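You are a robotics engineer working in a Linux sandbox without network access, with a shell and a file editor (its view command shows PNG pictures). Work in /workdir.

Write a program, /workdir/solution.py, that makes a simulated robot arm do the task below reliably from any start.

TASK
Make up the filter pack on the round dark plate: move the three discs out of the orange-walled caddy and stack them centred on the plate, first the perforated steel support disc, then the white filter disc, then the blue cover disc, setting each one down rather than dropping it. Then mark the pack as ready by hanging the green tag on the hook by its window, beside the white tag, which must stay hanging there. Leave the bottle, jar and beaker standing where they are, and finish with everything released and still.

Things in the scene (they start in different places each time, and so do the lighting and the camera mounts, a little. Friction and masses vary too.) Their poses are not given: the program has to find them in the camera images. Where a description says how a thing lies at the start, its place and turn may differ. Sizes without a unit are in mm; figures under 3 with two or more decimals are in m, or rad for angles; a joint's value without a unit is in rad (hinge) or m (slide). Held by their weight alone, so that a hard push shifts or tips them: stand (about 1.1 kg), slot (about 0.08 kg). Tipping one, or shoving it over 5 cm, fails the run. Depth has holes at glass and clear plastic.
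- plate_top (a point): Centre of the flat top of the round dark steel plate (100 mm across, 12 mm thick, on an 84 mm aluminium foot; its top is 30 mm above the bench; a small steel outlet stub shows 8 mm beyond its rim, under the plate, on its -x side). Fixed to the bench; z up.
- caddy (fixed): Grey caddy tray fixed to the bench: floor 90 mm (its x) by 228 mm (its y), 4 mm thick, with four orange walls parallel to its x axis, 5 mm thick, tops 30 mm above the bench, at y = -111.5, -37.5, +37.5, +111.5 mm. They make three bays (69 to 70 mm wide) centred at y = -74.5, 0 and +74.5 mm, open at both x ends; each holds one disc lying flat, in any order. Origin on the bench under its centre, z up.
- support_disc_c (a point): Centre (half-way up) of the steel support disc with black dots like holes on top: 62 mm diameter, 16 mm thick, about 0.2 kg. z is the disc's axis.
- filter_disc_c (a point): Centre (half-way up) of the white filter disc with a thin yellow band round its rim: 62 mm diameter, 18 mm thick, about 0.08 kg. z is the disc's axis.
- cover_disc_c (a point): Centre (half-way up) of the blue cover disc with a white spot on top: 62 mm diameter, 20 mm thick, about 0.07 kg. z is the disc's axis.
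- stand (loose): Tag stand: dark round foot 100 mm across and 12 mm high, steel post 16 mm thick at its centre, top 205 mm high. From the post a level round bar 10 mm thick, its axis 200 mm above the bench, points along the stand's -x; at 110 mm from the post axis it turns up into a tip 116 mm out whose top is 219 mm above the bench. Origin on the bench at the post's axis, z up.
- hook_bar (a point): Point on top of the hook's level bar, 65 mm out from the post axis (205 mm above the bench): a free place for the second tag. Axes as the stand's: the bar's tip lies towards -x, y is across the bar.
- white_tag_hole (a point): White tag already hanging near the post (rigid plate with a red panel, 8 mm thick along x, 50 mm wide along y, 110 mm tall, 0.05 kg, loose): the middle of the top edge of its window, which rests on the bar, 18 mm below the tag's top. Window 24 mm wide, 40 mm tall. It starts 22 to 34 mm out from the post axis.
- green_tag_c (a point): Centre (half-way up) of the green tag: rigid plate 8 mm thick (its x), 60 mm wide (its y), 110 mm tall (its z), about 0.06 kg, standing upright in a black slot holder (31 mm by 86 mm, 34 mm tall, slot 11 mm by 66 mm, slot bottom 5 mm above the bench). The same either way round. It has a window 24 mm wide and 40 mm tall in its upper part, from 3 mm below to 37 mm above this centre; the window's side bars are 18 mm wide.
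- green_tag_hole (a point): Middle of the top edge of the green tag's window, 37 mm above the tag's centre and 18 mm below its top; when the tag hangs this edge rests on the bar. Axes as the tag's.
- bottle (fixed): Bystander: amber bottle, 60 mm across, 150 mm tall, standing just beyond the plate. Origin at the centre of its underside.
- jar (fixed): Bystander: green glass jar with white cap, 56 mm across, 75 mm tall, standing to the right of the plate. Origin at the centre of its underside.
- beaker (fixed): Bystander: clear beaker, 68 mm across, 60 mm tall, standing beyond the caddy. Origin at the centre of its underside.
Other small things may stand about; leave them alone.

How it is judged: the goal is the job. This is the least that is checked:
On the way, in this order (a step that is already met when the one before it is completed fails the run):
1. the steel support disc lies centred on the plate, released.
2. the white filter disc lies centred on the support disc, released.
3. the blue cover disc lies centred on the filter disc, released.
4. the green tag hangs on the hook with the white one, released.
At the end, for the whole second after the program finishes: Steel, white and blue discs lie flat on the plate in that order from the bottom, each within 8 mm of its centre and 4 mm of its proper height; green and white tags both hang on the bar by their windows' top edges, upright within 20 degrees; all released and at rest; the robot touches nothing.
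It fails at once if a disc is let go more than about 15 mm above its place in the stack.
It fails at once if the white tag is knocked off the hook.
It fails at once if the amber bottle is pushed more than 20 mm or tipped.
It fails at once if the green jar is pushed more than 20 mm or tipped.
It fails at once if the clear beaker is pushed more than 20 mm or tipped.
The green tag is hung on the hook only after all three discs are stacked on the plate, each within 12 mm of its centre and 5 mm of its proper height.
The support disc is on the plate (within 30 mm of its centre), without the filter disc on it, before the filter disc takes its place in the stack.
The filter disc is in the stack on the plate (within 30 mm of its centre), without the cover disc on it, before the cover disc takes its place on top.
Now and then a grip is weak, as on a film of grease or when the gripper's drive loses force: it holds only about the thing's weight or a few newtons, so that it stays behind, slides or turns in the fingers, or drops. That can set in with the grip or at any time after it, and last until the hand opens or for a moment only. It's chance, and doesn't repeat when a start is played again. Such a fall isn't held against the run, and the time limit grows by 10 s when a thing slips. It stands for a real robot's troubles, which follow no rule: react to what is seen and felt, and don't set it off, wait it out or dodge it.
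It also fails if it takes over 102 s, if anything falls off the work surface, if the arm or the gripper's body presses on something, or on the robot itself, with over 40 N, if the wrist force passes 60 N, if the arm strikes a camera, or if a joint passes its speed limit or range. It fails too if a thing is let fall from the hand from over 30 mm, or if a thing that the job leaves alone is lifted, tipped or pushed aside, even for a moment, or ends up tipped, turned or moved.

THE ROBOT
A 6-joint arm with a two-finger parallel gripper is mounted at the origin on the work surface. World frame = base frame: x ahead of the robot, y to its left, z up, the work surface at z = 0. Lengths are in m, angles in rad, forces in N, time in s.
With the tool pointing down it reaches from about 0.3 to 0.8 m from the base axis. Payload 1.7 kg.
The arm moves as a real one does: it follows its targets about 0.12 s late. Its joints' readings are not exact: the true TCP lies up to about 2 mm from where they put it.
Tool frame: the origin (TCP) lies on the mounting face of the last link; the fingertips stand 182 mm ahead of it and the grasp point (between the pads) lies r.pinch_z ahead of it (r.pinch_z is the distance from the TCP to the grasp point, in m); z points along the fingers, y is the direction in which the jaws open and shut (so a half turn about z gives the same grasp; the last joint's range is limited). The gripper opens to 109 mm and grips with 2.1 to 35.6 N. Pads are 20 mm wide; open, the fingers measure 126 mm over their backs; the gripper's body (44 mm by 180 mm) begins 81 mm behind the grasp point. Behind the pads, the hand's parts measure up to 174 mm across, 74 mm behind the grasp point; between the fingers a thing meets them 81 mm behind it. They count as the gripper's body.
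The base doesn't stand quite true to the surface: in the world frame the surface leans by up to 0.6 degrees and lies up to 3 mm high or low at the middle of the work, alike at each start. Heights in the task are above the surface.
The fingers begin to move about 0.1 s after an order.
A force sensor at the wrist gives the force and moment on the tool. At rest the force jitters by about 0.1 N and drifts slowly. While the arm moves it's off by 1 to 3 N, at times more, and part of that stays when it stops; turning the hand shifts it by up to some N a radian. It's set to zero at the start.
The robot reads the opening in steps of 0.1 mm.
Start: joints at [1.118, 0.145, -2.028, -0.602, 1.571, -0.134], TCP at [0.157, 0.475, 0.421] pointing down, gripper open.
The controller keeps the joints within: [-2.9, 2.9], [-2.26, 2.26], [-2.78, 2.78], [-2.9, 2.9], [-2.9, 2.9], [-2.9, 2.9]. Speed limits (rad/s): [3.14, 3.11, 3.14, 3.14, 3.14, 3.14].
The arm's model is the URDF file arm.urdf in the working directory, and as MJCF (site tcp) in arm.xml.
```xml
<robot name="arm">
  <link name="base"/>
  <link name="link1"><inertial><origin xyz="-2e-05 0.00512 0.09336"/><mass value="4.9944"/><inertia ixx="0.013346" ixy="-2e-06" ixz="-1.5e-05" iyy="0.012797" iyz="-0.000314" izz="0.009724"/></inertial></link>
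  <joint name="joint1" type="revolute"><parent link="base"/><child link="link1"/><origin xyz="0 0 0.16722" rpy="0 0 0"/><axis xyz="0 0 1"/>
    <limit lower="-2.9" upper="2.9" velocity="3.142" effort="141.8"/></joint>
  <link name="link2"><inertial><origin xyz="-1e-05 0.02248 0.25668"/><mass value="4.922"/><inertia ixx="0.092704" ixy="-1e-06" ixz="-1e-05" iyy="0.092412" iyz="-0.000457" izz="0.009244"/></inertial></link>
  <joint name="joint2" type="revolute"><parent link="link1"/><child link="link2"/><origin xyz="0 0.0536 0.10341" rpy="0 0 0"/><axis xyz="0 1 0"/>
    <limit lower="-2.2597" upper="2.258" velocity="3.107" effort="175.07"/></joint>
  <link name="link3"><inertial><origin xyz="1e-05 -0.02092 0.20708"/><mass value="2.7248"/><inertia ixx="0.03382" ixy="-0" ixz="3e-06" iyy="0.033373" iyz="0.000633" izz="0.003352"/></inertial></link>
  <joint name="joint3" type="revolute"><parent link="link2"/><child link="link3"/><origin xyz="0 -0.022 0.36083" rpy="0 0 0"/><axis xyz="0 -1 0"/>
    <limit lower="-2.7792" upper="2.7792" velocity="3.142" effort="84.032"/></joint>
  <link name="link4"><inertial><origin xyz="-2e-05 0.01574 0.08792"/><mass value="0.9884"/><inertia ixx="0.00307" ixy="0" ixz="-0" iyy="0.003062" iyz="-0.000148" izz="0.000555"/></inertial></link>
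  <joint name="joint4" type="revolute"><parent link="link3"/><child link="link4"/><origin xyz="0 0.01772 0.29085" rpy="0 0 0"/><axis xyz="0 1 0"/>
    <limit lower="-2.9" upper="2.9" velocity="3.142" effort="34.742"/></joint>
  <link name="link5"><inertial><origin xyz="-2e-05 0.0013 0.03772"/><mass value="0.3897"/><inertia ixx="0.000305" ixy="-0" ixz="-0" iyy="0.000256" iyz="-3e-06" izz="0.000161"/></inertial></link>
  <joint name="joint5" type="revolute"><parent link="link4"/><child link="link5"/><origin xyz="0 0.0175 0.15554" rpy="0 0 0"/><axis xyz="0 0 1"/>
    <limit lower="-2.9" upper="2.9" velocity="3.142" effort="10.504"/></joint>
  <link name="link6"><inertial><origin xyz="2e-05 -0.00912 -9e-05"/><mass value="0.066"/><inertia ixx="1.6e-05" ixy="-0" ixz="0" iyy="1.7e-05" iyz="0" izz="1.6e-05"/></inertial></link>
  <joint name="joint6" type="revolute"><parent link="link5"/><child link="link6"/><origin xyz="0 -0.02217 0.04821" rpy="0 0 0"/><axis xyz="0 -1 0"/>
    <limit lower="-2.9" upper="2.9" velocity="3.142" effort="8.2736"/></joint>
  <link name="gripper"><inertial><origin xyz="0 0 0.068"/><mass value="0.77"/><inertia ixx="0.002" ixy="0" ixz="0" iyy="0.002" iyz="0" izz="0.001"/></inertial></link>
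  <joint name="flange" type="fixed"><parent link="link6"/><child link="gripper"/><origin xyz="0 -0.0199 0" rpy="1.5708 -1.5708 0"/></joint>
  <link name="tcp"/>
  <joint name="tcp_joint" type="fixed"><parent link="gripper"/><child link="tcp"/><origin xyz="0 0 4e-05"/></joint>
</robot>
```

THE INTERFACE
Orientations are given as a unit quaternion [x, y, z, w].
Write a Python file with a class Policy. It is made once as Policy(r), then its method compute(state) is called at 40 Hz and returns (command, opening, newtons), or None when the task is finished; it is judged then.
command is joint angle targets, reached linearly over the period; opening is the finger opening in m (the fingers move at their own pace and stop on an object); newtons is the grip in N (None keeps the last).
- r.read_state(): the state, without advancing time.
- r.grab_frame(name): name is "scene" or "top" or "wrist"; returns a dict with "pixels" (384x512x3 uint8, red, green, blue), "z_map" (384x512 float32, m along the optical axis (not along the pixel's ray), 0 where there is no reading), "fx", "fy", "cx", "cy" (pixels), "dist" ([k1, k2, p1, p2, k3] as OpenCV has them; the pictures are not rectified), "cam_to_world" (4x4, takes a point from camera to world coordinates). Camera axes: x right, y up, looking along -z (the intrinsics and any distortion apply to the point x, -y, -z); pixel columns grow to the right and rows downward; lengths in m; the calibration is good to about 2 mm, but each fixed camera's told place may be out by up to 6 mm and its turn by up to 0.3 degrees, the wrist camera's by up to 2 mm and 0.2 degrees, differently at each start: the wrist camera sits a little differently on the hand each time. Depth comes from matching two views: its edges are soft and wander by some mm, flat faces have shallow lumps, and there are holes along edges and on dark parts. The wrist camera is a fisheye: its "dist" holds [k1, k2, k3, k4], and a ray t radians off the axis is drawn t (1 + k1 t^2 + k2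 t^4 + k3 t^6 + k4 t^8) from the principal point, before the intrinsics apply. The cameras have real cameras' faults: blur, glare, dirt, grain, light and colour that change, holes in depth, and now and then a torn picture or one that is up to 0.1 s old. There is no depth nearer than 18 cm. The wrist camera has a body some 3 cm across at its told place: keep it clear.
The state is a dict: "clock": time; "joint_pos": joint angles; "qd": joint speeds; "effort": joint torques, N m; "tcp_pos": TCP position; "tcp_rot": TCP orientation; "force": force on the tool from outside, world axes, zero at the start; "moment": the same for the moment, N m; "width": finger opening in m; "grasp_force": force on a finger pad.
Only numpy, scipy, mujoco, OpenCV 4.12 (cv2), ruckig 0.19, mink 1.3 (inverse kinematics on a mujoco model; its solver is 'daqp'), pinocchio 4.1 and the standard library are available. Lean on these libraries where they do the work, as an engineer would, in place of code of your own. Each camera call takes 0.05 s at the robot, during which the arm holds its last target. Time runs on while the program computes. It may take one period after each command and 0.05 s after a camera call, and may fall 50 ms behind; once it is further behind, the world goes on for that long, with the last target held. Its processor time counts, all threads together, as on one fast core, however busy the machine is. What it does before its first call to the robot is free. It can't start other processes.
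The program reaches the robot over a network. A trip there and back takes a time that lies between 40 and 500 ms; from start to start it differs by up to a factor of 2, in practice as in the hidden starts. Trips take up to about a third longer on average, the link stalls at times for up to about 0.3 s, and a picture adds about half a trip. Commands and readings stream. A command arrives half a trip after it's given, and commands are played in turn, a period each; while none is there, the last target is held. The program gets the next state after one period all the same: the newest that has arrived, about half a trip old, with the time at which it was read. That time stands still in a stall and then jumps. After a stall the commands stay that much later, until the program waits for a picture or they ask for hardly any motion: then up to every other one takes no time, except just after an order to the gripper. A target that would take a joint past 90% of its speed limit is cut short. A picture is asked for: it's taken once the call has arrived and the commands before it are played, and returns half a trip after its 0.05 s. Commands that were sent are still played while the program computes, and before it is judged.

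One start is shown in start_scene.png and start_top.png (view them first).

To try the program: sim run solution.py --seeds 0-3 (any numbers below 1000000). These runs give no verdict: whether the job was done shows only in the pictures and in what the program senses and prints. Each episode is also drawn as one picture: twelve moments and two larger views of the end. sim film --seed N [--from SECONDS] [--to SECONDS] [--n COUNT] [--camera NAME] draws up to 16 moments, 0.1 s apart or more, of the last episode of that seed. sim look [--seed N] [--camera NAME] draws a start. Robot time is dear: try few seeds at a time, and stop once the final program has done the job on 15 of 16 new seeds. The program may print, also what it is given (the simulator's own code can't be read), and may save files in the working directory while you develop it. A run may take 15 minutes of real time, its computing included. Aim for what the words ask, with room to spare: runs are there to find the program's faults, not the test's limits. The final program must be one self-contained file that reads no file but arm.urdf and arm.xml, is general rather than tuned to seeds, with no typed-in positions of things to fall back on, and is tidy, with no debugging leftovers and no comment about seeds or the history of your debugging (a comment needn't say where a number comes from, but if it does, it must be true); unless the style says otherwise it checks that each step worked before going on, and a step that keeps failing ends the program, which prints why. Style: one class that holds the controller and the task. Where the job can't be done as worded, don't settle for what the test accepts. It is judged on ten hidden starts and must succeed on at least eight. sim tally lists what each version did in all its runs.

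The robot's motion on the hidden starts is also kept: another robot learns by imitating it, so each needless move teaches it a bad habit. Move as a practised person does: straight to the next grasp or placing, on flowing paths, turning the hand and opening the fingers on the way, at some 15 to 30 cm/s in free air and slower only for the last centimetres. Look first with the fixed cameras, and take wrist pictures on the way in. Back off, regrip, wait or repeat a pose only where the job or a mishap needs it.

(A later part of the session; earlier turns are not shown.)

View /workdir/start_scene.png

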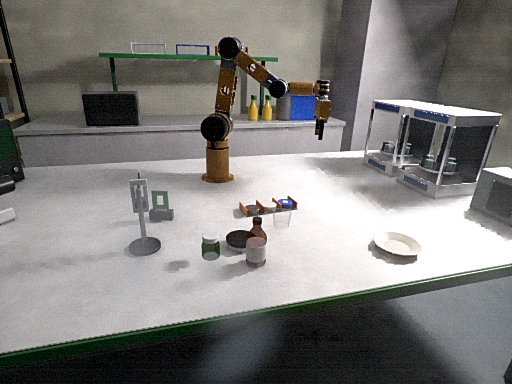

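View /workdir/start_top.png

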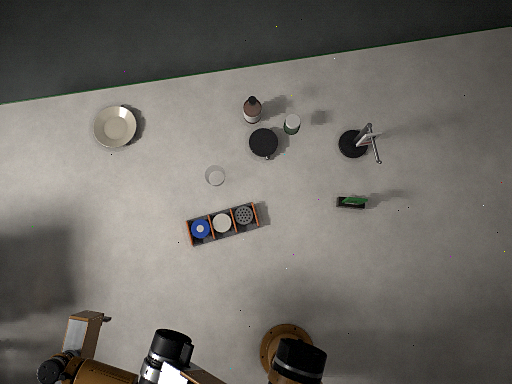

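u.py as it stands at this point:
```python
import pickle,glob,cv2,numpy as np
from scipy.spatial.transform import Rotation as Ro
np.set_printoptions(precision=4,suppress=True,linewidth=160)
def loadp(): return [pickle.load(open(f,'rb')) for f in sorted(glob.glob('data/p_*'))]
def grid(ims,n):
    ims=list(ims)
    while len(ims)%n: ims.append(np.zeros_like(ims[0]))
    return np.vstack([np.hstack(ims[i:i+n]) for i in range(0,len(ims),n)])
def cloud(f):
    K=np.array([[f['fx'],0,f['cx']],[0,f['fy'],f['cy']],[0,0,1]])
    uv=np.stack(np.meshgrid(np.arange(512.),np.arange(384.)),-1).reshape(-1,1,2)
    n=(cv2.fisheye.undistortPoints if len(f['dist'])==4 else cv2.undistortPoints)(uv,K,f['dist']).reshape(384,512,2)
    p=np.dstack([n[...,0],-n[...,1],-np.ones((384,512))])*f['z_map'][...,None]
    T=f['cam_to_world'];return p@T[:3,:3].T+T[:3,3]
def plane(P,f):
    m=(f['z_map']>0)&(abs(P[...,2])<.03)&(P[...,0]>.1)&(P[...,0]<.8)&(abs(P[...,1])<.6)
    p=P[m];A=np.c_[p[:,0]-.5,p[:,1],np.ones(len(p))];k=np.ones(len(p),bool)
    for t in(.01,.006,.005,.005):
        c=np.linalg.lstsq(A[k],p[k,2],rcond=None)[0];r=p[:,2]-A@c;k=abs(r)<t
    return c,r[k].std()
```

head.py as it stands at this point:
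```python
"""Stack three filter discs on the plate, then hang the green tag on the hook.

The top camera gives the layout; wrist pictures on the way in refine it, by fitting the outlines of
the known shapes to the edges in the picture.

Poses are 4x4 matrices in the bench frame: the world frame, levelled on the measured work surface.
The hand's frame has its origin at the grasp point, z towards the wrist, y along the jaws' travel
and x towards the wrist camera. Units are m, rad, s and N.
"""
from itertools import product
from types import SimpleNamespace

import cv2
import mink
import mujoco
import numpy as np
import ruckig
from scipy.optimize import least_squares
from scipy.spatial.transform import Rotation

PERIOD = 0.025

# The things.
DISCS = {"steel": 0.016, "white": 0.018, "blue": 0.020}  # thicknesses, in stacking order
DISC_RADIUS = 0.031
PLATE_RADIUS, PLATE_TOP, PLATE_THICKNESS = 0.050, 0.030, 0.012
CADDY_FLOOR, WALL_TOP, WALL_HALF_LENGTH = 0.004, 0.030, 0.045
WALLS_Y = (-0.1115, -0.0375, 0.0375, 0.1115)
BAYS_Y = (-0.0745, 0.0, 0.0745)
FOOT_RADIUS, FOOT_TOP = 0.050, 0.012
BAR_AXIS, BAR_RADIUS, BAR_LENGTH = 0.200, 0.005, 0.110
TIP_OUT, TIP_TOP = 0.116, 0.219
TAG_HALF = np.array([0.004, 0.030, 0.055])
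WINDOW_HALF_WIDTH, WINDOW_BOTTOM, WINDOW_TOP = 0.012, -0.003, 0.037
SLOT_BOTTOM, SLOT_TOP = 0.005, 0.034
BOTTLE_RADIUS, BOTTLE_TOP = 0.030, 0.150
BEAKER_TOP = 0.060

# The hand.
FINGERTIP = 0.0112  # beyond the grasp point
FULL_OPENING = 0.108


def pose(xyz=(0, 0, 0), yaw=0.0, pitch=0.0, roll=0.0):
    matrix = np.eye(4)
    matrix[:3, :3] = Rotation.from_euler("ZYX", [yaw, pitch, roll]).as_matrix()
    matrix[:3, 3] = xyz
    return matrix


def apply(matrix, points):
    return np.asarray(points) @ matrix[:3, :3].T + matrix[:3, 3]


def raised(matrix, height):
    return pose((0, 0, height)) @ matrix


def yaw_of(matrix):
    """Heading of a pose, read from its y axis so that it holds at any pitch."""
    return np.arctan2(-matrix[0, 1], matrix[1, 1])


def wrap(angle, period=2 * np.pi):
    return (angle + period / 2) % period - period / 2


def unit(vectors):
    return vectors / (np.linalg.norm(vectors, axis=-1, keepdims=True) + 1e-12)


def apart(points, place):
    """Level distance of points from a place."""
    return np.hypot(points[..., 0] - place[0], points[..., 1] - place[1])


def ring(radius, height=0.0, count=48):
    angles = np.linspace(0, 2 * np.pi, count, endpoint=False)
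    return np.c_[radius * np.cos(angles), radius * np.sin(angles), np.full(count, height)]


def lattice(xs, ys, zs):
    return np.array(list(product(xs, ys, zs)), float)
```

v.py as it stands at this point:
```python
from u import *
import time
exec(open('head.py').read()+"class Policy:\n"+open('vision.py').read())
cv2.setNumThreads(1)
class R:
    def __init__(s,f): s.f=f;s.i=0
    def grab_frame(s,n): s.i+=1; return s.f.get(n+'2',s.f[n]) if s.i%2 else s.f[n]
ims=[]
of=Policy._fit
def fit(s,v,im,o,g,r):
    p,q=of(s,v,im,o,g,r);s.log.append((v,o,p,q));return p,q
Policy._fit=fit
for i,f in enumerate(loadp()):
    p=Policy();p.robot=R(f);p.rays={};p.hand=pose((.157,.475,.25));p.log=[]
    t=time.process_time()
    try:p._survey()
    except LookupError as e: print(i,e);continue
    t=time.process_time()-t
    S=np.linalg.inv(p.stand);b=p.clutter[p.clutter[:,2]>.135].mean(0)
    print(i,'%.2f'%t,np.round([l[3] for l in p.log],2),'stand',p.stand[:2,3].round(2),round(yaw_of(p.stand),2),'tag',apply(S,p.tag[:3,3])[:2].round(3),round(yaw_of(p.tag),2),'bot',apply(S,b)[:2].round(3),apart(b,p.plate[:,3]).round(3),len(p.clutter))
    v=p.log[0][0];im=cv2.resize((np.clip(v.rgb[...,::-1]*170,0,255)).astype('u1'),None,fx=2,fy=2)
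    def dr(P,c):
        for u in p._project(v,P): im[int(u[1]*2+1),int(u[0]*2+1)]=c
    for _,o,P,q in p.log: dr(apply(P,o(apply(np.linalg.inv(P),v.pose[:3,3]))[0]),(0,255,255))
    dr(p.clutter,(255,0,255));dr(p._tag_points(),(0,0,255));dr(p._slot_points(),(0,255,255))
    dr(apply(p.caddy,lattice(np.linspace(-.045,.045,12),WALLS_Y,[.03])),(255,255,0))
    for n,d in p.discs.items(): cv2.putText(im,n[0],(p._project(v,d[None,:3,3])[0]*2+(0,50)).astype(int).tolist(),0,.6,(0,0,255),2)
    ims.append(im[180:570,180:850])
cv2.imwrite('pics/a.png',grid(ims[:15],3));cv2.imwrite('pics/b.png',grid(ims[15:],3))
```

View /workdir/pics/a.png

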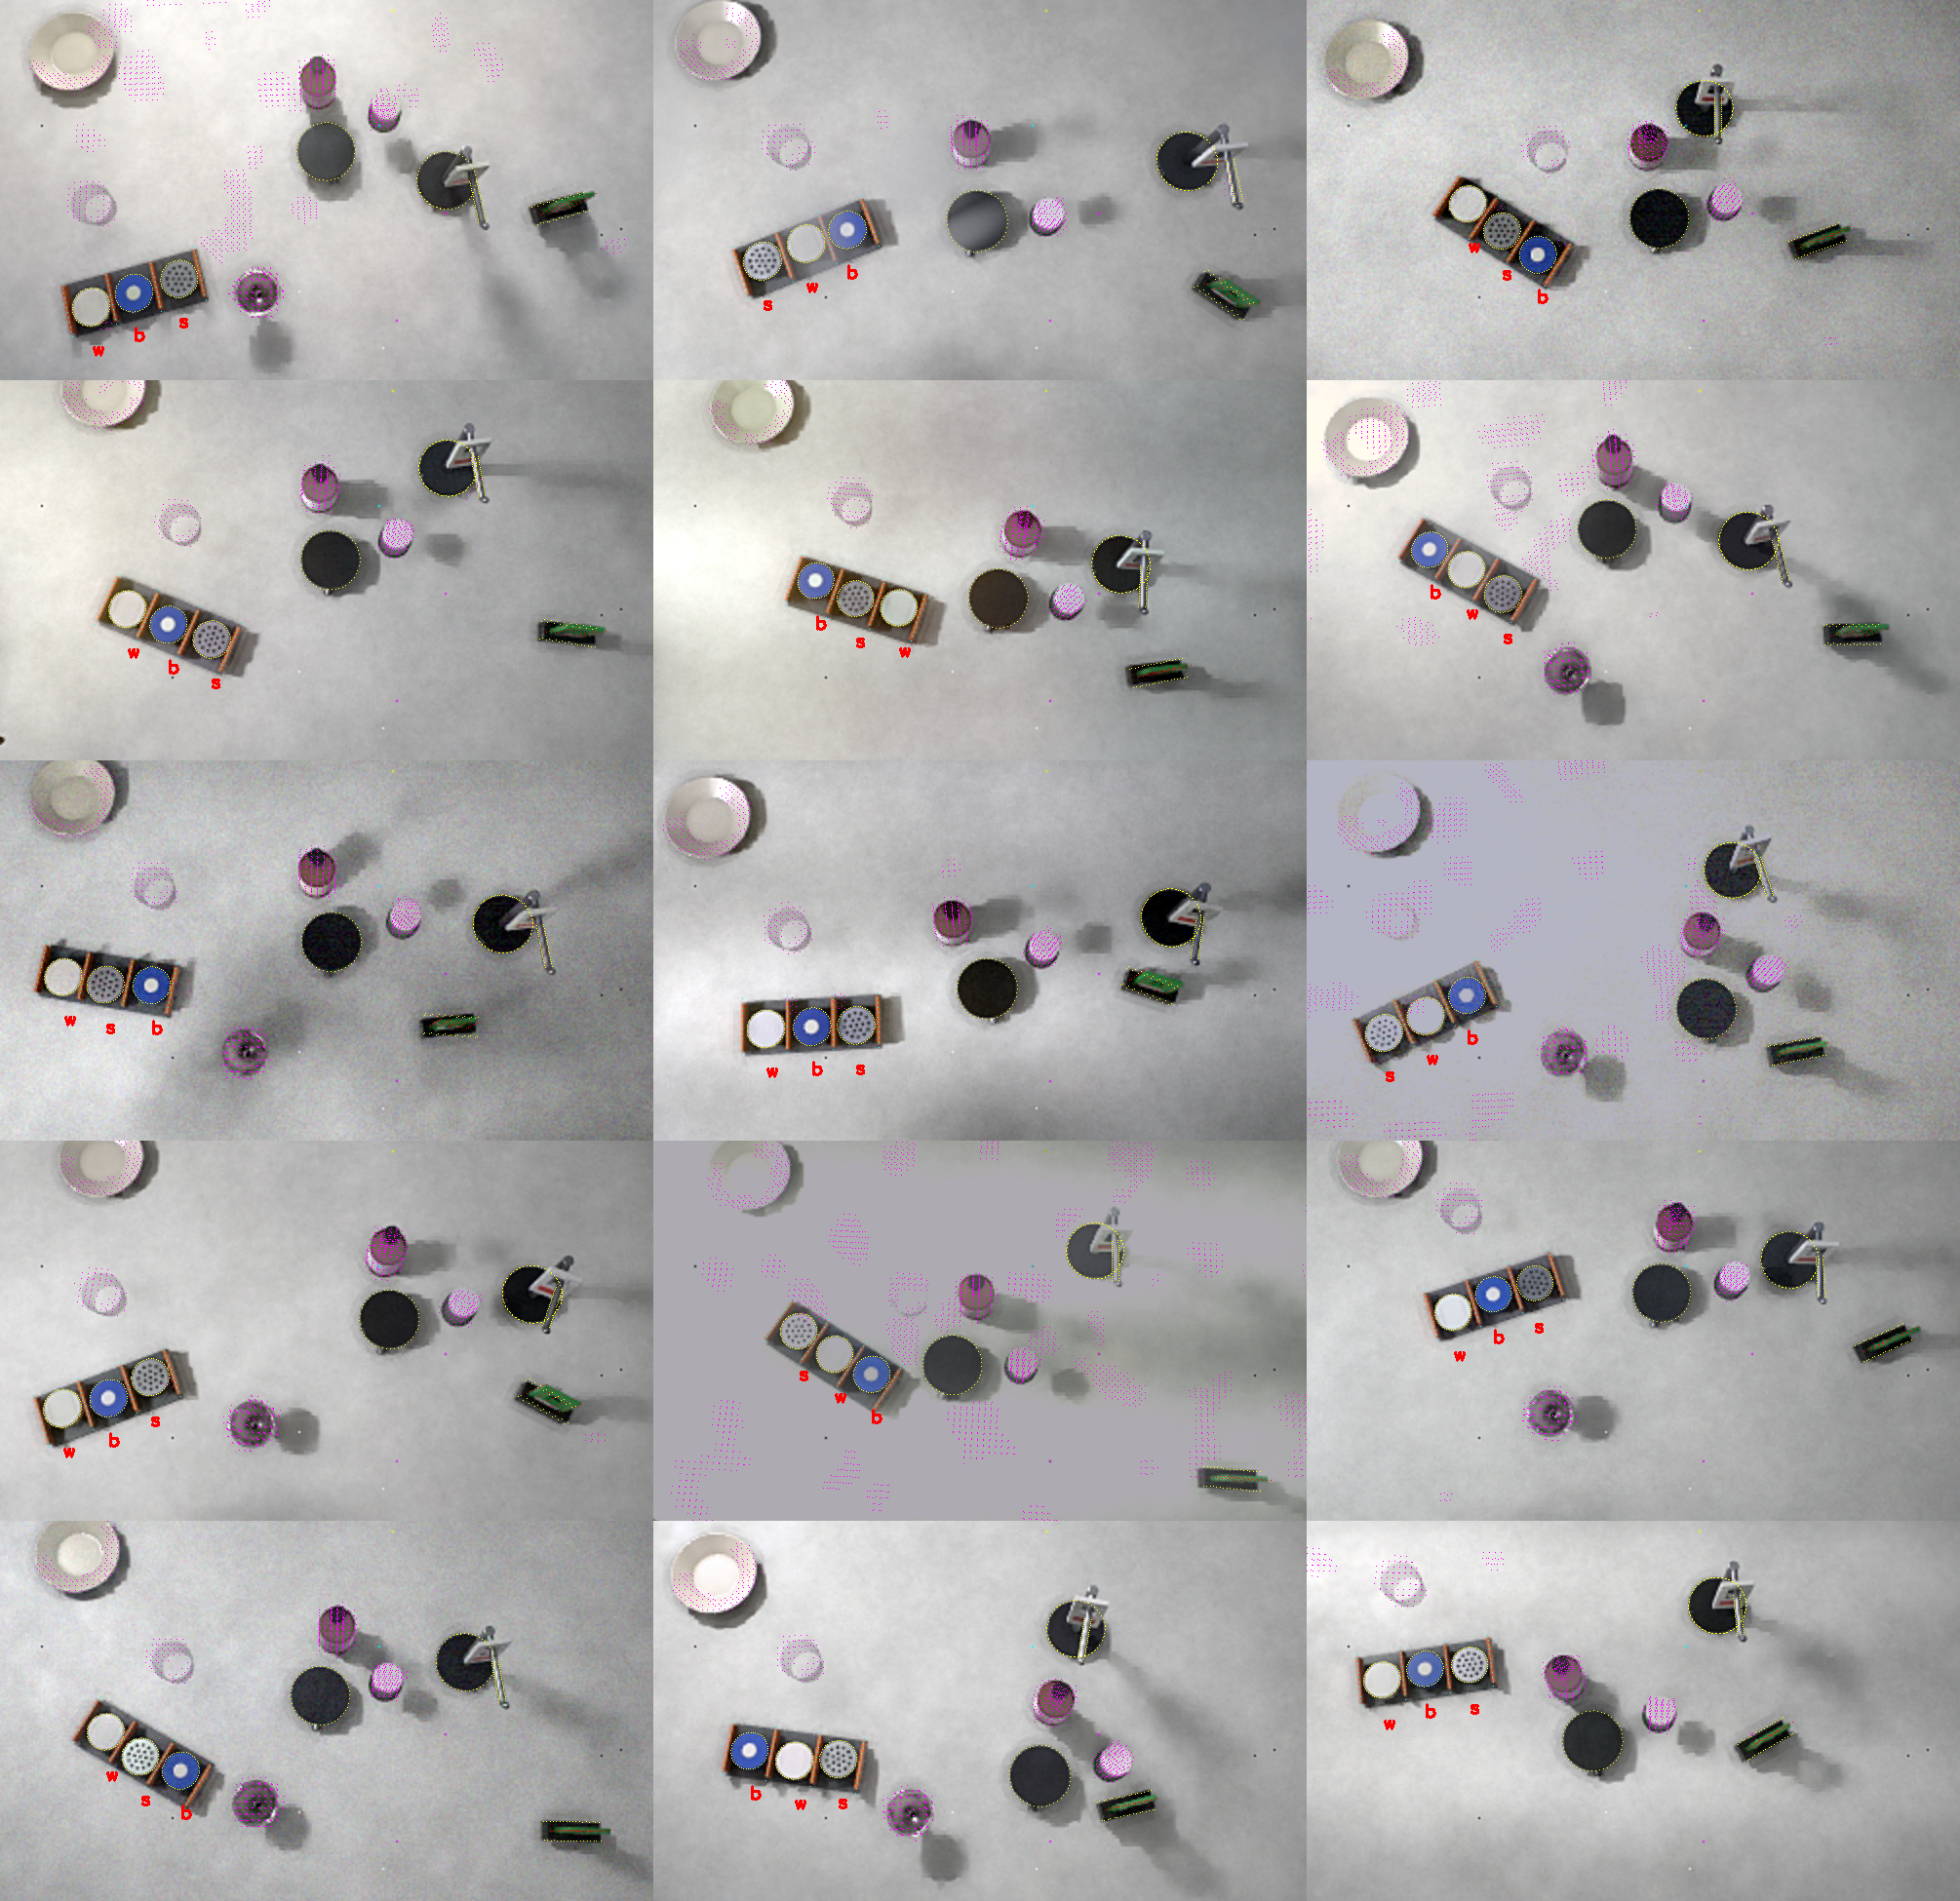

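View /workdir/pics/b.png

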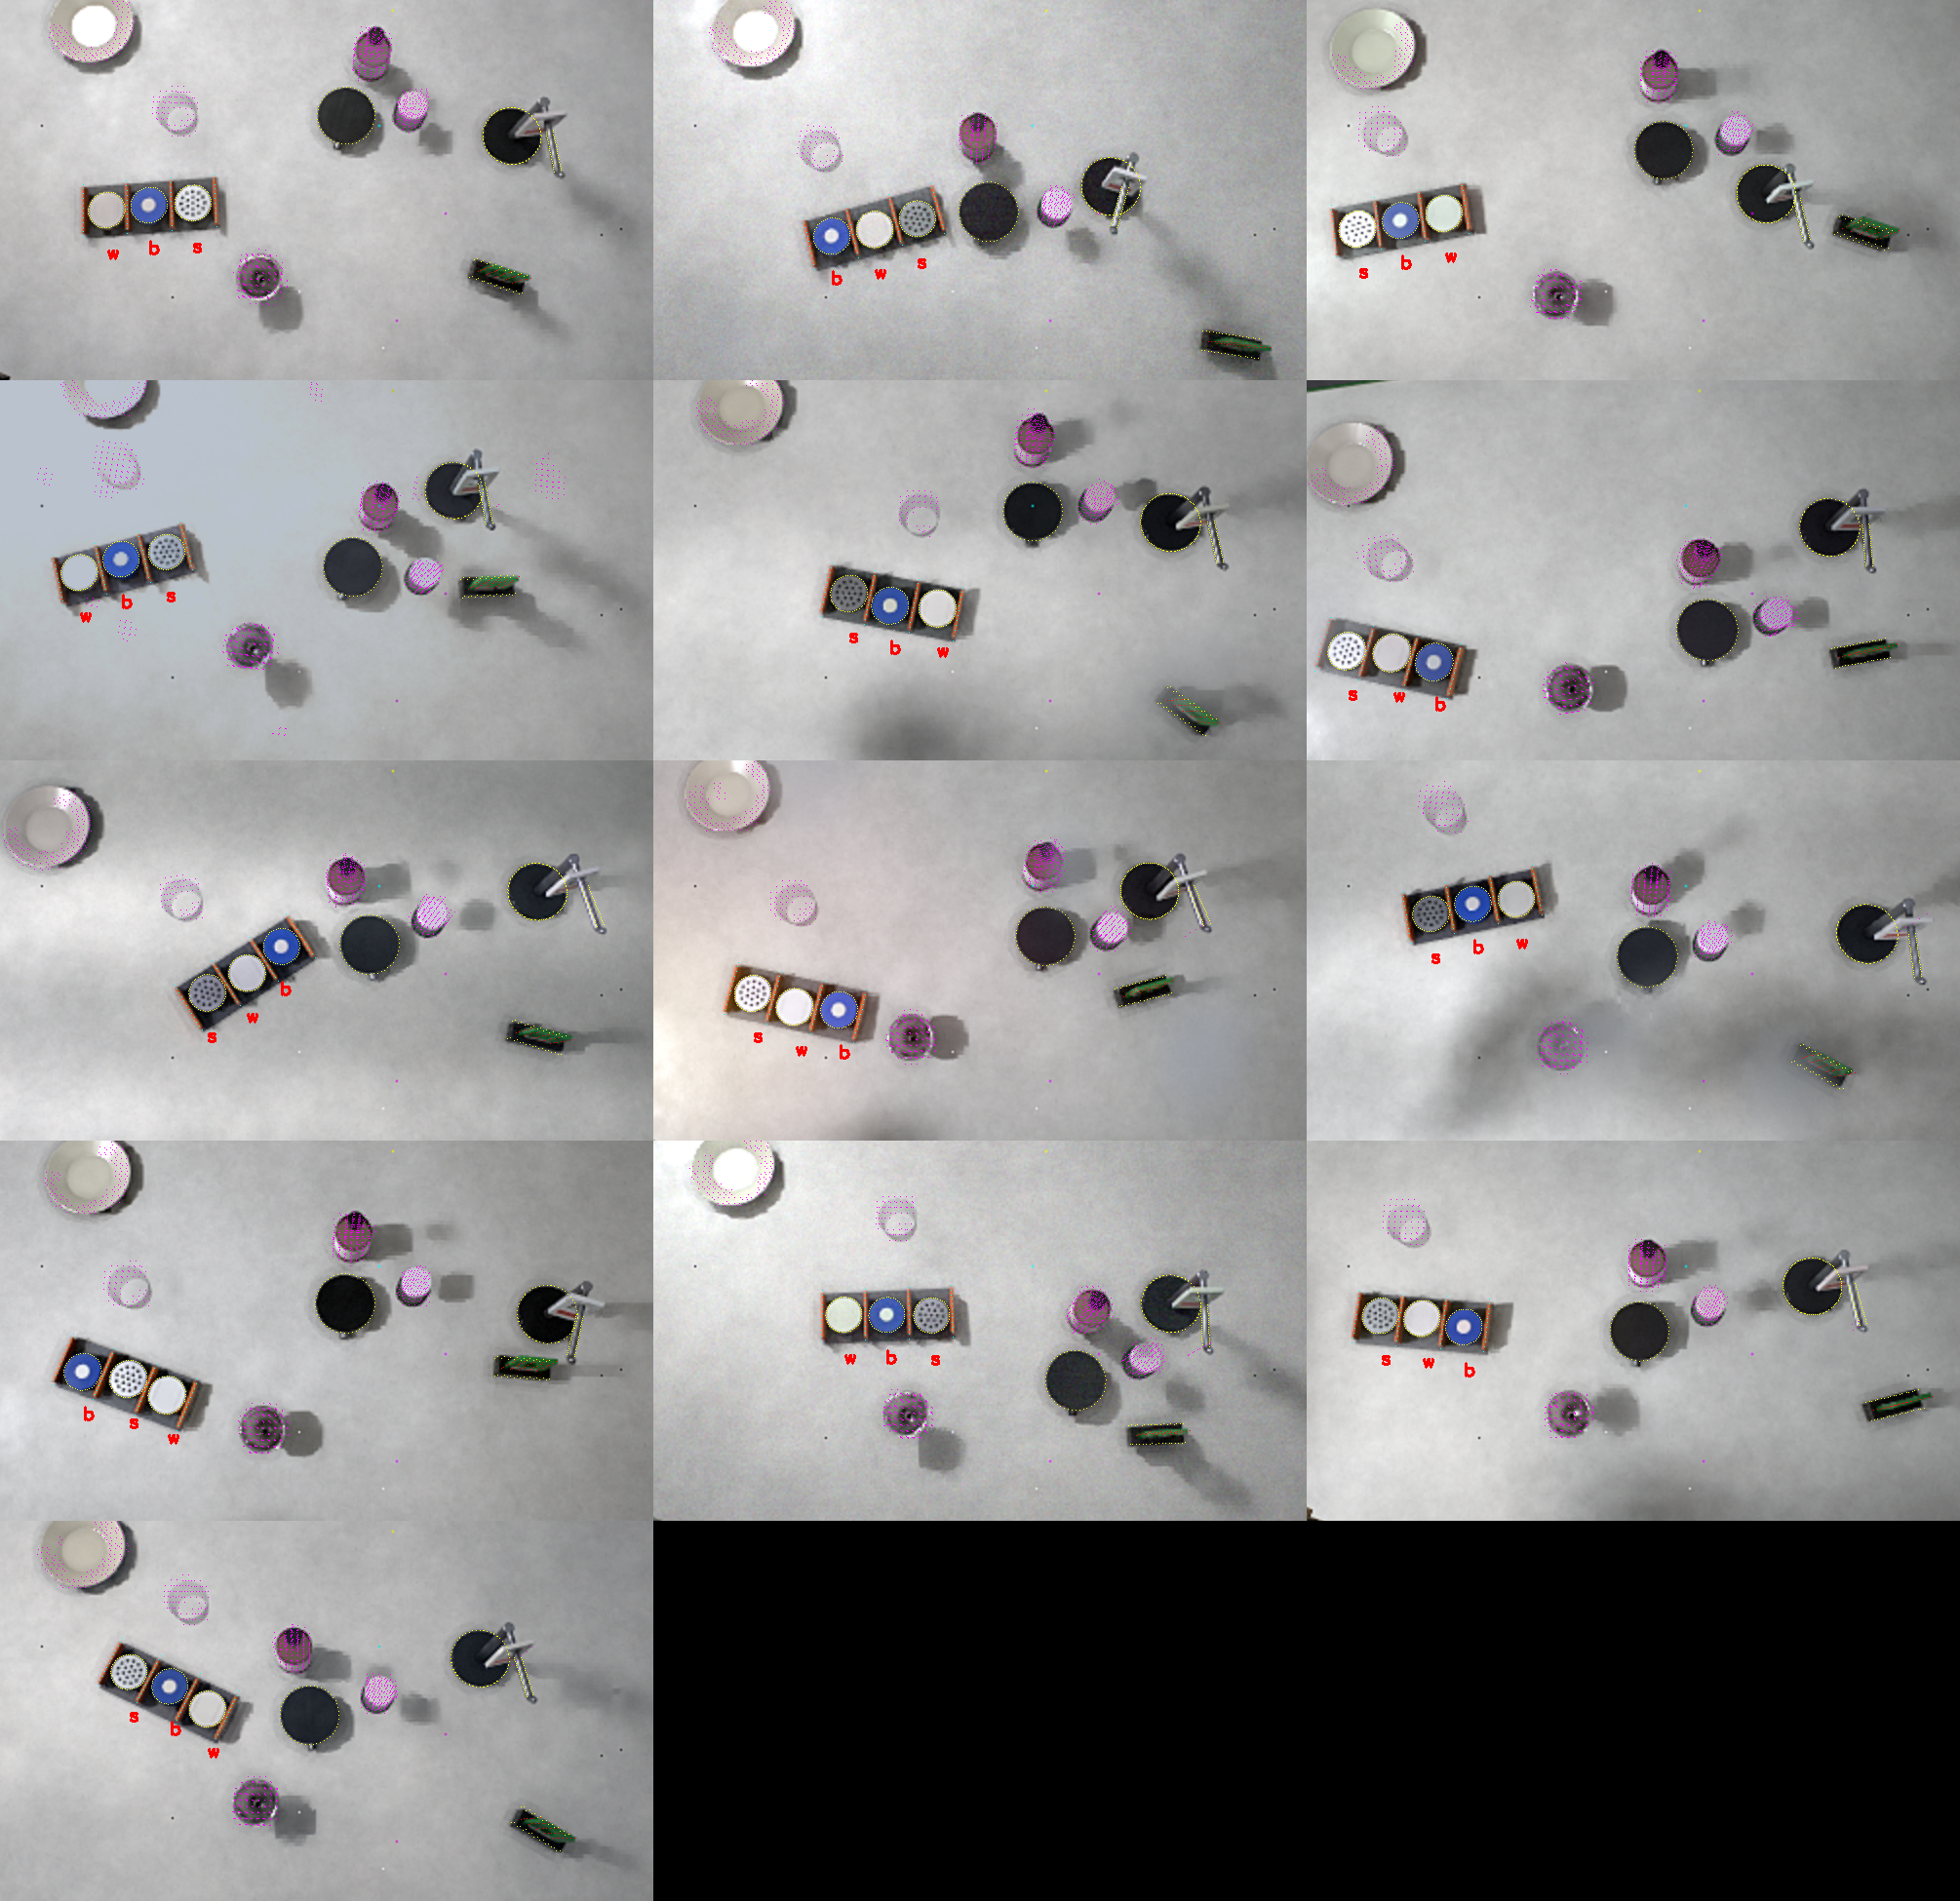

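```bash
cd /workdir; python - <<'E'
s=open('head.py').read()
s=s.replace("import ruckig\n","from scipy.interpolate import BSpline, interp1d\nfrom scipy.ndimage import gaussian_filter1d\n")
s=s.replace("FULL_OPENING = 0.108\n","""OPENING = 0.084
FIRM_GRIP, LIGHT_GRIP = 25.0, 6.0

# The motion.
SPEED, NEAR_SPEED, TOUCH_SPEED, ACCELERATION = 0.28, 0.08, 0.02, 0.9
TURN_LEVER = 0.18  # a radian of turning counts as this much path
MARGIN = 0.022  # wanted between the hand, with its load, and other things
HANG_OUT = 0.068  # the green tag's place on the bar, from the post
UP = np.array([0.0, 0.0, 1.0])
""")
open('head.py','w').write(s)
E
cat > motion.py <<'E'
    # ------------------------------------------------------------------ the arm

    def _hand_of(self, state):
        tcp = pose(state["tcp_pos"])
        tcp[:3, :3] = Rotation.from_quat(state["tcp_rot"]).as_matrix()
        return np.linalg.inv(self.bench) @ tcp @ self.hand_on_tcp

    def _relevel(self, points):
        """Add bench points from a wrist picture to the bench frame, leaving the arm where it is."""
        self.bench_points.append(points[::4])
        bench = self._fit_bench(np.vstack(self.bench_points))
        self.hand = np.linalg.inv(bench) @ self.bench @ self.hand
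        self.bench = bench

    def _command(self, hand):
        """Set the joint targets for a hand pose close to the last one."""
        self.hand = hand
        self.tcp_task.set_target(mink.SE3.from_matrix(self.bench @ hand @ np.linalg.inv(self.hand_on_tcp)))
        for _ in range(2):
            velocity = mink.solve_ik(self.arm, [self.tcp_task], PERIOD / 2, "daqp", damping=1e-6, limits=self.limits)
            self.arm.integrate_inplace(velocity, PERIOD / 2)
        if np.linalg.norm(self.tcp_task.compute_error(self.arm)[:3]) > 0.01:
            raise RuntimeError("the arm cannot follow the path")

    @staticmethod
    def _angles(hand):
        """Yaw, pitch and roll, with the yaw counted on the side that the last joint can reach."""
        azimuth = np.arctan2(hand[1, 3], hand[0, 3])
        yaw, pitch, roll = Rotation.from_matrix(hand[:3, :3]).as_euler("ZYX")
        return np.array([azimuth + wrap(yaw - azimuth), pitch, roll])

    def _curve(self, goal, via=(), leave=0.0, enter=0.0, count=300):
        """Rows of place and angles on a spline from the hand to the goal, drawn towards `via`.

        The hand does not turn over the first `leave` and the last `enter` of the way.
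        """
        control = np.array([self.hand[:3, 3], *via, goal[:3, 3]])
        degree = min(2, len(control) - 1)
        knots = np.pad(np.linspace(0, 1, len(control) - degree + 1), degree, mode="edge")
        places = BSpline(knots, control, degree)(np.linspace(0, 1, count))
        way = np.r_[0, np.cumsum(np.linalg.norm(np.diff(places, axis=0), axis=1) + 1e-9)]
        share = np.clip((way - leave) / max(way[-1] - leave - enter, 1e-9), 0, 1)[:, None]
        first, last = self._angles(self.hand), self._angles(goal)
        return np.c_[places, first + (last - first) * share ** 2 * (3 - 2 * share)]

    @staticmethod
    def _timed(curve, speed, slow_length, slow_speed):
        """One row per period: as fast as the speed, the bends and the slow last stretch allow."""
        scaled = curve * [1, 1, 1, TURN_LEVER, TURN_LEVER, TURN_LEVER]
        way = np.r_[0, np.cumsum(np.linalg.norm(np.diff(scaled, axis=0), axis=1) + 1e-9)]
        bend = np.linalg.norm(np.gradient(np.gradient(scaled, way, axis=0), way, axis=0), axis=1)
        squared = np.where(way[-1] - way < slow_length, slow_speed, speed) ** 2
        squared = np.minimum(squared, 1.5 * ACCELERATION / (bend + 1e-6))
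        squared[[0, -1]] = 0
        gain = 2 * ACCELERATION * way
        squared = np.minimum.accumulate(squared - gain) + gain
        squared = np.minimum.accumulate((squared + gain)[::-1])[::-1] - gain
        speeds = np.sqrt(np.maximum(squared, 1e-10))
        times = np.r_[0, np.cumsum(2 * np.diff(way) / (speeds[1:] + speeds[:-1]))]
        ticks = np.clip(np.arange(-2 * PERIOD, times[-1] + 4 * PERIOD, PERIOD), 0, times[-1])
        return gaussian_filter1d(interp1d(times, curve, axis=0)(ticks), 1.5, axis=0, mode="nearest", radius=3)

    def _follow(self, curve, speed=SPEED, slow_length=0.0, slow_speed=NEAR_SPEED, until=lambda: False):
        """Move along a curve; if `until` comes true on the way, brake and return False."""
        rows = self._timed(curve, speed, slow_length, slow_speed)
        row_at = interp1d(np.arange(len(rows)), rows, axis=0)
        tick, rate = 0.0, 1.0
        while tick < len(rows) - 1 and rate > 0:
            if rate < 1 or until():
                step = np.linalg.norm(rows[int(tick) + 1, :3] - rows[int(tick), :3])
                rate = max(rate - 2 * ACCELERATION * PERIOD ** 2 / (step + 1e-9), 0)
            tick = min(tick + rate, len(rows) - 1)
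            row = row_at(tick)
            self._command(pose(row[:3], *row[3:]))
            yield
        return rate == 1

    def _wait(self, seconds, until=lambda: False):
        for _ in range(round(seconds / PERIOD)):
            if until():
                return True
            yield
        return False

    def _arrived(self):
        return (abs(self.state["joint_pos"] - self.arm.q).max() < 0.006
                and abs(self.state["qd"]).max() < 0.02)

    def _wrist_look(self):
        yield from self._wait(0.8, self._arrived)
        return self._look("wrist")

    # ------------------------------------------------------------------ keeping clear

    def _obstacles(self):
        """Points on everything but the thing being handled."""
        walls = lattice(np.linspace(-WALL_HALF_LENGTH, WALL_HALF_LENGTH, 9), WALLS_Y, [WALL_TOP])
        points = [self.clutter, self._stand_points(), self._slot_points(), apply(self.caddy, walls),
                  apply(self.plate, ring(PLATE_RADIUS, 0, 30))]
        points += [apply(disc, ring(DISC_RADIUS, DISCS[name] / 2, 16))
                   for name, disc in self.discs.items() if name != self.handling]
        if self.handling != "tag":
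            points.append(self._tag_points())
        return np.vstack(points)

    def _clearance(self, rows, obstacles, load=None):
        """For each row of place and angles, the least gap between obstacles and hand, forearm or load.

        The load is a box: its pose in the hand and its half sizes.
        """
        places, turns = rows[:, :3], Rotation.from_euler("ZYX", rows[:, 3:]).as_matrix()
        near = np.all((obstacles > places.min(axis=0) - 0.16) & (obstacles < places.max(axis=0) + 0.22), axis=1)
        local = ((obstacles[near] - places[:, None]) @ turns).astype(np.float32)
        x, y, z = local[..., 0], abs(local[..., 1]), local[..., 2]
        boxes = [((x, y - (OPENING / 2 + 0.005), z - 0.035), (0.011, 0.005, 0.035 + FINGERTIP)),  # fingers
                 ((x, y, z - 0.124), (0.022, 0.090, 0.050)),  # body
                 ((x - 0.06, y, z - 0.151), (0.036, 0.020, 0.016))]  # camera
        if load:
            boxes.append((np.moveaxis(apply(np.linalg.inv(load[0]), local), 2, 0), load[1]))
        gaps = []
        for offsets, half_sizes in boxes:
            squared = sum(np.maximum(abs(offset) - half, 0) ** 2 for offset, half in zip(offsets, half_sizes))
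            gaps.append(np.sqrt(squared.min(axis=1, initial=1.0)))

        # The last long link lies in the arm's upright plane, square to the hand's axis.
        wrist = places + 0.213 * turns[:, :, 2]
        outward = unit(np.cross(np.cross(UP, wrist), turns[:, :, 2]))
        tall = obstacles[obstacles[:, 2] > 0.045]
        for back in (0.0, 0.07, 0.14, 0.204):
            centre = wrist - back * outward
            squared = np.sum(centre ** 2, axis=1)[:, None] - 2 * centre @ tall.T + np.sum(tall ** 2, axis=1)
            gaps.append(np.minimum(np.sqrt(abs(squared.min(axis=1))), centre[:, 2]) - 0.05)
        return np.min(gaps, axis=0)

    def _clearest(self, hands, load=None, margin=MARGIN):
        """Index of the first hand pose that keeps the margin, or else of the one with most room."""
        rows = np.array([np.r_[hand[:3, 3], self._angles(hand)] for hand in hands])
        gaps = np.minimum(self._clearance(rows, self._obstacles(), load), margin)
        twist = abs(rows[:, 3] - np.arctan2(rows[:, 1], rows[:, 0]))
        return int(np.argmax(np.where(twist < 2.6, gaps, -1)))

    def _route(self, goal, leave=(0, 0, 0), enter=(0, 0, 0), arch=0.0, load=None):
        """The shortest of a family of arcs to the goal that keeps clear of things.

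        It starts straight along `leave` and ends straight from `enter`, an offset from the goal.
        """
        leave, enter = np.array(leave, float), np.array(enter, float)
        start, end = self.hand[:3, 3], goal[:3, 3]
        head = [start + 0.7 * leave] if leave.any() else []
        tail = [end + 0.7 * enter] if enter.any() else []
        corners = np.array([start + 1.3 * leave, end + 1.3 * enter])
        for corner, other, straight in ((0, 1, head), (1, 0, tail)):
            if not straight:
                corners[corner, :2] += 0.25 * (corners[other, :2] - corners[corner, :2])
        corners[:, 2] += arch + 0.6 * (corners[:, 2].max() - corners[:, 2])
        swerves = [np.zeros((2, 3))] + [np.outer(which, side) for radius in (0.06, 0.12)
                                        for side in ring(radius, 0, 6) for which in ((1, 0), (0, 1), (1, 1))]
        options = []
        for rise, swerve in product((0, 0.025, 0.05, 0.08, 0.12, 0.17), swerves):
            via = [*head, *([start + 1.3 * leave] if head and swerve[0].any() else []),
                   *(corners + swerve + rise * UP),
                   *([end + 1.3 * enter] if tail and swerve[1].any() else []), *tail]
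            length = np.linalg.norm(np.diff([start, *via, end], axis=0), axis=1).sum()
            options.append((length + 0.8 * np.linalg.norm(swerve), via))

        obstacles, best = self._obstacles(), (-np.inf, None)
        straights = np.linalg.norm(leave), np.linalg.norm(enter)
        for _, via in sorted(options, key=lambda option: option[0]):
            curve = self._curve(goal, via, *straights)
            rows = curve[np.linspace(0, len(curve) - 1, 36).astype(int)]
            gaps = self._clearance(rows, obstacles, load)
            wanted = MARGIN
            for row, straight in zip((0, -1), straights):
                beyond = np.linalg.norm(rows[:, :3] - rows[row, :3], axis=1) - straight
                eased = (0 if straight else 0.8 * gaps[row]) + 0.3 * beyond
                wanted = np.minimum(wanted, np.where(beyond > 0, eased, -1))
            best = max(best, ((gaps - wanted).min(), curve), key=lambda option: option[0])
            if best[0] >= 0:
                break
        if best[0] < -0.8 * MARGIN:
            raise RuntimeError("there is no clear way to the next place")
        return best[1]

E
cat > task.py <<'E'
class Policy:
    def __init__(self, r):
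        cv2.setNumThreads(1)
        self.robot = r
        model = mujoco.MjModel.from_xml_path("arm.xml")
        self.arm = mink.Configuration(model)
        self.tcp_task = mink.FrameTask("tcp", "site", position_cost=1.0, orientation_cost=0.3)
        self.limits = [mink.ConfigurationLimit(model, min_distance_from_limits=0.04),
                       mink.VelocityLimit(model, {model.joint(i).name: 2.4 for i in range(model.njnt)})]
        self.hand_on_tcp = pose((0, 0, r.pinch_z), roll=np.pi)
        self.bench, self.bench_points, self.rays = np.eye(4), [], {}
        self.state = r.read_state()
        self.arm.update(self.state["joint_pos"])
        self.hand = self._hand_of(self.state)
        self.opening, self.grip = OPENING, FIRM_GRIP
        self.steps = self._job()

    def compute(self, state):
        self.state = state
        try:
            next(self.steps)
        except StopIteration:
            return None
        except RuntimeError as error:
            print(f"Stopped: {error}")
            return None
        return self.arm.q, self.opening, self.grip

    def _job(self):
        self._survey()
        yield
        top=0
        for name,t in DISCS.items():
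            self.handling=name
            yaw=yaw_of(self.caddy)+np.pi/2
            grasp=lambda: pose(self.discs[name][:3,3]+(0.004+FINGERTIP-t/2)*UP,yaw)
            if name=='steel':
                yield from self._follow(self._route(raised(grasp(),.06),enter=.02*UP))
                v=yield from self._wrist_look()
                d,_=self._fit(v,v.rgb,self._disc_outline('blue'),self.discs['blue'],(.014,.014,0,0,0,0))
                sh=pose(d[:3,3]-self.discs['blue'][:3,3])
                for n in DISCS: self.discs[n],_=self._fit(v,v.rgb,self._disc_outline(n),sh@self.discs[n],(.004,.004,0,0,0,0))
                self.plate=sh@self.plate;self.tag=sh@self.tag;self.stand=sh@self.stand;self.slot=sh@self.slot;self.caddy=sh@self.caddy;self.clutter=apply(sh,self.clutter)
                c=self._curve(grasp(),[grasp()[:3,3]+.04*UP,grasp()[:3,3]+.02*UP])
            else: c=self._route(grasp(),.02*UP,.035*UP,.02)
            yield from self._follow(c,slow_length=.015)
            self.opening,self.grip=0,FIRM_GRIP
            yield from self._wait(.7)
            v=yield from self._wrist_look()
            self._fit(v,v.rgb,self._disc_outline(name),self.discs[name],(.005,.005,0,0,0,0))
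            held=pose((0,0,t/2-.004-FINGERTIP));load=(held,(.028,.028,t/2))
            at=lambda y: pose(self.plate[:3,3]+(top+.004+FINGERTIP)*UP,y)
            ys=yaw+np.array(sorted(np.arange(-1.6,1.61,.1),key=abs))
            y=ys[self._clearest([at(y) for y in ys])]
            if name=='steel':
                yield from self._follow(self._route(raised(at(y),.035),.03*UP,.01*UP,.02,load))
                v=yield from self._wrist_look()
                self.plate,_=self._fit_plate(v,self.plate)
                self._fit(v,v.rgb,self._disc_outline(name),self.hand@held,(.005,.005,0,0,0,0))
                c=self._curve(raised(at(y),-.001),[at(y)[:3,3]+.02*UP,at(y)[:3,3]+.01*UP])
            else: c=self._route(raised(at(y),-.001),.03*UP,.02*UP,.025,load)
            yield from self._follow(c,slow_length=.007,slow_speed=TOUCH_SPEED)
            yield from self._wait(.4)
            self.grip=LIGHT_GRIP
            yield from self._wait(.4)
            self.opening=OPENING
            yield from self._wait(.6)
            v=yield from self._wrist_look()
            self.discs[name],_=self._fit(v,v.rgb,self._disc_outline(name),raised(self.plate,top+t/2),(.01,.01,0,0,0,0))
            self._fit_plate(v,self.plate)
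            top+=t
        self.handling='tag'
        G=pose((0,0,.036))
        yield from self._follow(self._route(raised(self.tag@G,.055),.02*UP,.01*UP))
        v=yield from self._wrist_look()
        self.tag,_=self._fit(v,self._tint(v,1),self._tag_outline,self.tag,(.01,.01,0,0,0,.15))
        g=self.tag@G
        yield from self._follow(self._curve(g,[g[:3,3]+.04*UP,g[:3,3]+.02*UP],enter=.025),slow_length=.015)
        self.opening,self.grip=0,FIRM_GRIP
        yield from self._wait(.7)
        held=np.linalg.inv(G)
        at=lambda out,z: self.stand@pose((-out,0,z-WINDOW_TOP))@np.linalg.inv(held)
        yield from self._follow(self._route(at(.148,.227),.036*UP,load=(held,TAG_HALF)))
        v=yield from self._wrist_look()
        self.stand,_=self._fit(v,np.sqrt(v.rgb),self._stand_outline,self.stand,(.008,.008,0,0,0,.08))
        t,_=self._fit(v,self._tint(v,1),self._tag_outline,self.hand@held,(.004,.003,.005,0,.08,0))
        held=np.linalg.inv(self.hand)@t
        yield from self._follow(self._curve(at(HANG_OUT,.2055),[at(*a)[:3,3] for a in((.135,.227),(.11,.227),(HANG_OUT,.227),(HANG_OUT,.212))],enter=.07),NEAR_SPEED,.005,TOUCH_SPEED)
        self.grip=LIGHT_GRIP
        yield from self._wait(.4)
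        self.opening=OPENING
        yield from self._wait(.6)
        yield from self._follow(self._curve(raised(self.hand,.05)))
        for i in range(4):
            v=yield from self._wrist_look()
            self._fit(v,self._tint(v,1),self._tag_outline,self.stand@pose((-HANG_OUT,0,.205-WINDOW_TOP)),(.006,.004,0,.1,.1,0))
E
cat > dev_tail.py <<'E'

import pickle as _pk, time as _tm
_P=Policy
class _R:
    def __init__(s,r): s.r=r;s.pinch_z=r.pinch_z;s.frames=[]
    def read_state(s): return s.r.read_state()
    def grab_frame(s,n):
        f=s.r.grab_frame(n);s.frames.append((n,f));return f
class Policy(_P):
    def __init__(s,r):
        s.log=[];s.fits=[];super().__init__(_R(r))
    def _fit(s,v,im,o,g,r,*a,**k):
        p,q=super()._fit(v,im,o,g,r,*a,**k)
        if v.fisheye:
            d=np.linalg.inv(g)@p
            s.fits.append((len(s.robot.frames)-1,s.state['clock'],s._project(v,apply(p,o(apply(np.linalg.inv(p),v.pose[:3,3]))[0])),g,p,q,o.__qualname__,v.pose,s.hand))
        return p,q
    def compute(s,st):
        t=_tm.process_time()
        try: out=super().compute(st)
        except Exception:
            import traceback;print(traceback.format_exc());out=None
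        out=s.hook(st,out) if out else None
        s.log.append((st,s.hand,s._hand_of(st),s.opening,s.grip,_tm.process_time()-t))
        if out is None:
            n='data/r_%d.pkl'%_tm.time_ns();print('LOG',n)
            _pk.dump(dict(log=s.log,fits=s.fits,frames=s.robot.frames,things={k:getattr(s,k,None) for k in('plate','discs','stand','tag','slot','caddy','clutter','bench')}),open(n,'wb'))
        return out
    def hook(s,st,out): return out
E
cat > go.sh <<'E'
cat head.py task.py motion.py vision.py > solution.py; cat solution.py dev_tail.py $2 > dev.py
sim run dev.py --seeds $1 | tee last.txt | grep -v -e LOG -e printed:
awk '/^seed/{s=$2+0} /LOG/{system("mv "$2" data/s"s".pkl")}' last.txt
E
cat > show.py <<'E'
from u import *
import sys
ims=[]
for sd in sys.argv[1:]:
    D=pickle.load(open(f'data/s{sd}.pkl','rb'));print('seed',sd)
    for i,(n,f) in enumerate(D['frames']):
        if n!='wrist':continue
        im=cv2.resize(f['pixels'][120:260,186:326,::-1],None,fx=3,fy=3,interpolation=cv2.INTER_CUBIC)
        for k,t,uv,g,p,q,nm,*_ in D['fits']:
            if k==i:
                d=np.linalg.inv(g)@p
                print(i,'%.1f'%t,nm[8:13],'%.2f'%q,(d[:3,3]*1e3).round(1),Ro.from_matrix(d[:3,:3]).as_rotvec(degrees=True).round(1),(p[:3,3]*1e3).round(1))
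                for u in uv: cv2.circle(im,np.rint((u-(186,120))*3+1).astype(int).tolist(),0,(0,0,255),-1)
        cv2.putText(im,f'{sd}:{i}',(3,15),0,.5,(0,0,255));ims.append(im)
cv2.imwrite('pics/a.png',grid(ims,4 if len(ims)<17 else 5))
E
bash go.sh 1; python show.py 1; python -c "import matplotlib"
```

```text
seed 1: ran (39.71 s, 0.15 s of it while the program computed)
  peaks (forces smoothed over 0.04 s; joint_speed as a share of its limit): {'wrist_N': 7.58, 'joint_speed': 0.35}
seed 1 drawn, picture: /workdir/pics/film_29_1.png
1 run
seed 1
2 2.7 round 0.94 [ 1.6 -8.5  0. ] [0. 0. 0.] [380.7 339.3  14. ]
2 2.7 round 0.71 [0.6 0.1 0. ] [0. 0. 0.] [401.8 264.5  12. ]
2 2.7 round 0.88 [0.3 0.8 0. ] [0. 0. 0.] [360.8 410.   13. ]
2 2.7 round 0.94 [ 0.  -0.1  0. ] [0. 0. 0.] [380.7 339.2  14. ]
3 4.4 round 0.58 [-1.2 -0.1  0. ] [0. 0. 0.] [400.6 264.2  12. ]
4 7.0 round 0.69 [ 2.4 -2.5  0. ] [0. 0. 0.] [612.4   9.3  30. ]
4 7.0 round 0.88 [-0.7 -0.2  0. ] [ 0. -0.  0.] [610.6  11.2  72.5]
5 9.5 round 0.65 [ 2.  -5.1  0. ] [0. 0. 0.] [614.4   4.2  38. ]
5 9.5 round 0.56 [-0.6  0.9  0. ] [0. 0. 0.] [611.8  10.2  30. ]
6 13.3 round 0.69 [ 0.5 -0.4  0. ] [0. 0. 0.] [361.4 409.7  13. ]
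7 18.3 round 0.96 [ 1.3 -1.1  0. ] [0. 0. 0.] [613.7   8.2  55. ]
7 18.3 round 0.60 [0.6 0.4 0. ] [0. 0. 0.] [613.    9.7  30. ]
8 21.8 round 0.77 [ 0.1 -0.1  0. ] [0. 0. 0.] [380.8 339.1  14. ]
9 26.3 round 0.62 [0.5 0.4 0. ] [0. 0. 0.] [612.9   9.7  74. ]
9 26.3 round 0.67 [1.2 0.9 0. ] [0. 0. 0.] [613.6  10.2  30. ]
10 30.2 tag_o 0.35 [ 2.7 -1.6  0. ] [ 0.   0.  -0.6] [ 497.8 -381.5   60. ]
11 33.6 stand 0.66 [ 1.3 -0.3  0. ] [0.  0.  0.4] [ 556.2 -195.2    0. ]
11 33.6 tag_o 0.78 [-1.6 -0.  -2.3] [-0.   0.2 -0. ] [ 406.4 -213.7  187.7]
12 37.5 tag_o 0.68 [-4.6  0.4  0. ] [-1.3  6.7  0.1] [ 484.2 -204.3  168. ]
13 37.5 tag_o 0.68 [0.5 1.  0. ] [-0.3  0.4  0. ] [ 489.1 -203.   168. ]
14 37.5 tag_o 0.71 [0.7 1.1 0. ] [-0.1  0.3  0. ] [ 489.3 -202.9  168. ]
15 37.5 tag_o 0.76 [0.5 0.7 0. ] [-0.5  0.7  0. ] [ 489.2 -203.3  168. ]
Traceback (most recent call last):
  File "<string>", line 1, in <module>
    import matplotlib
ModuleNotFoundError: No module named 'matplotlib'
```

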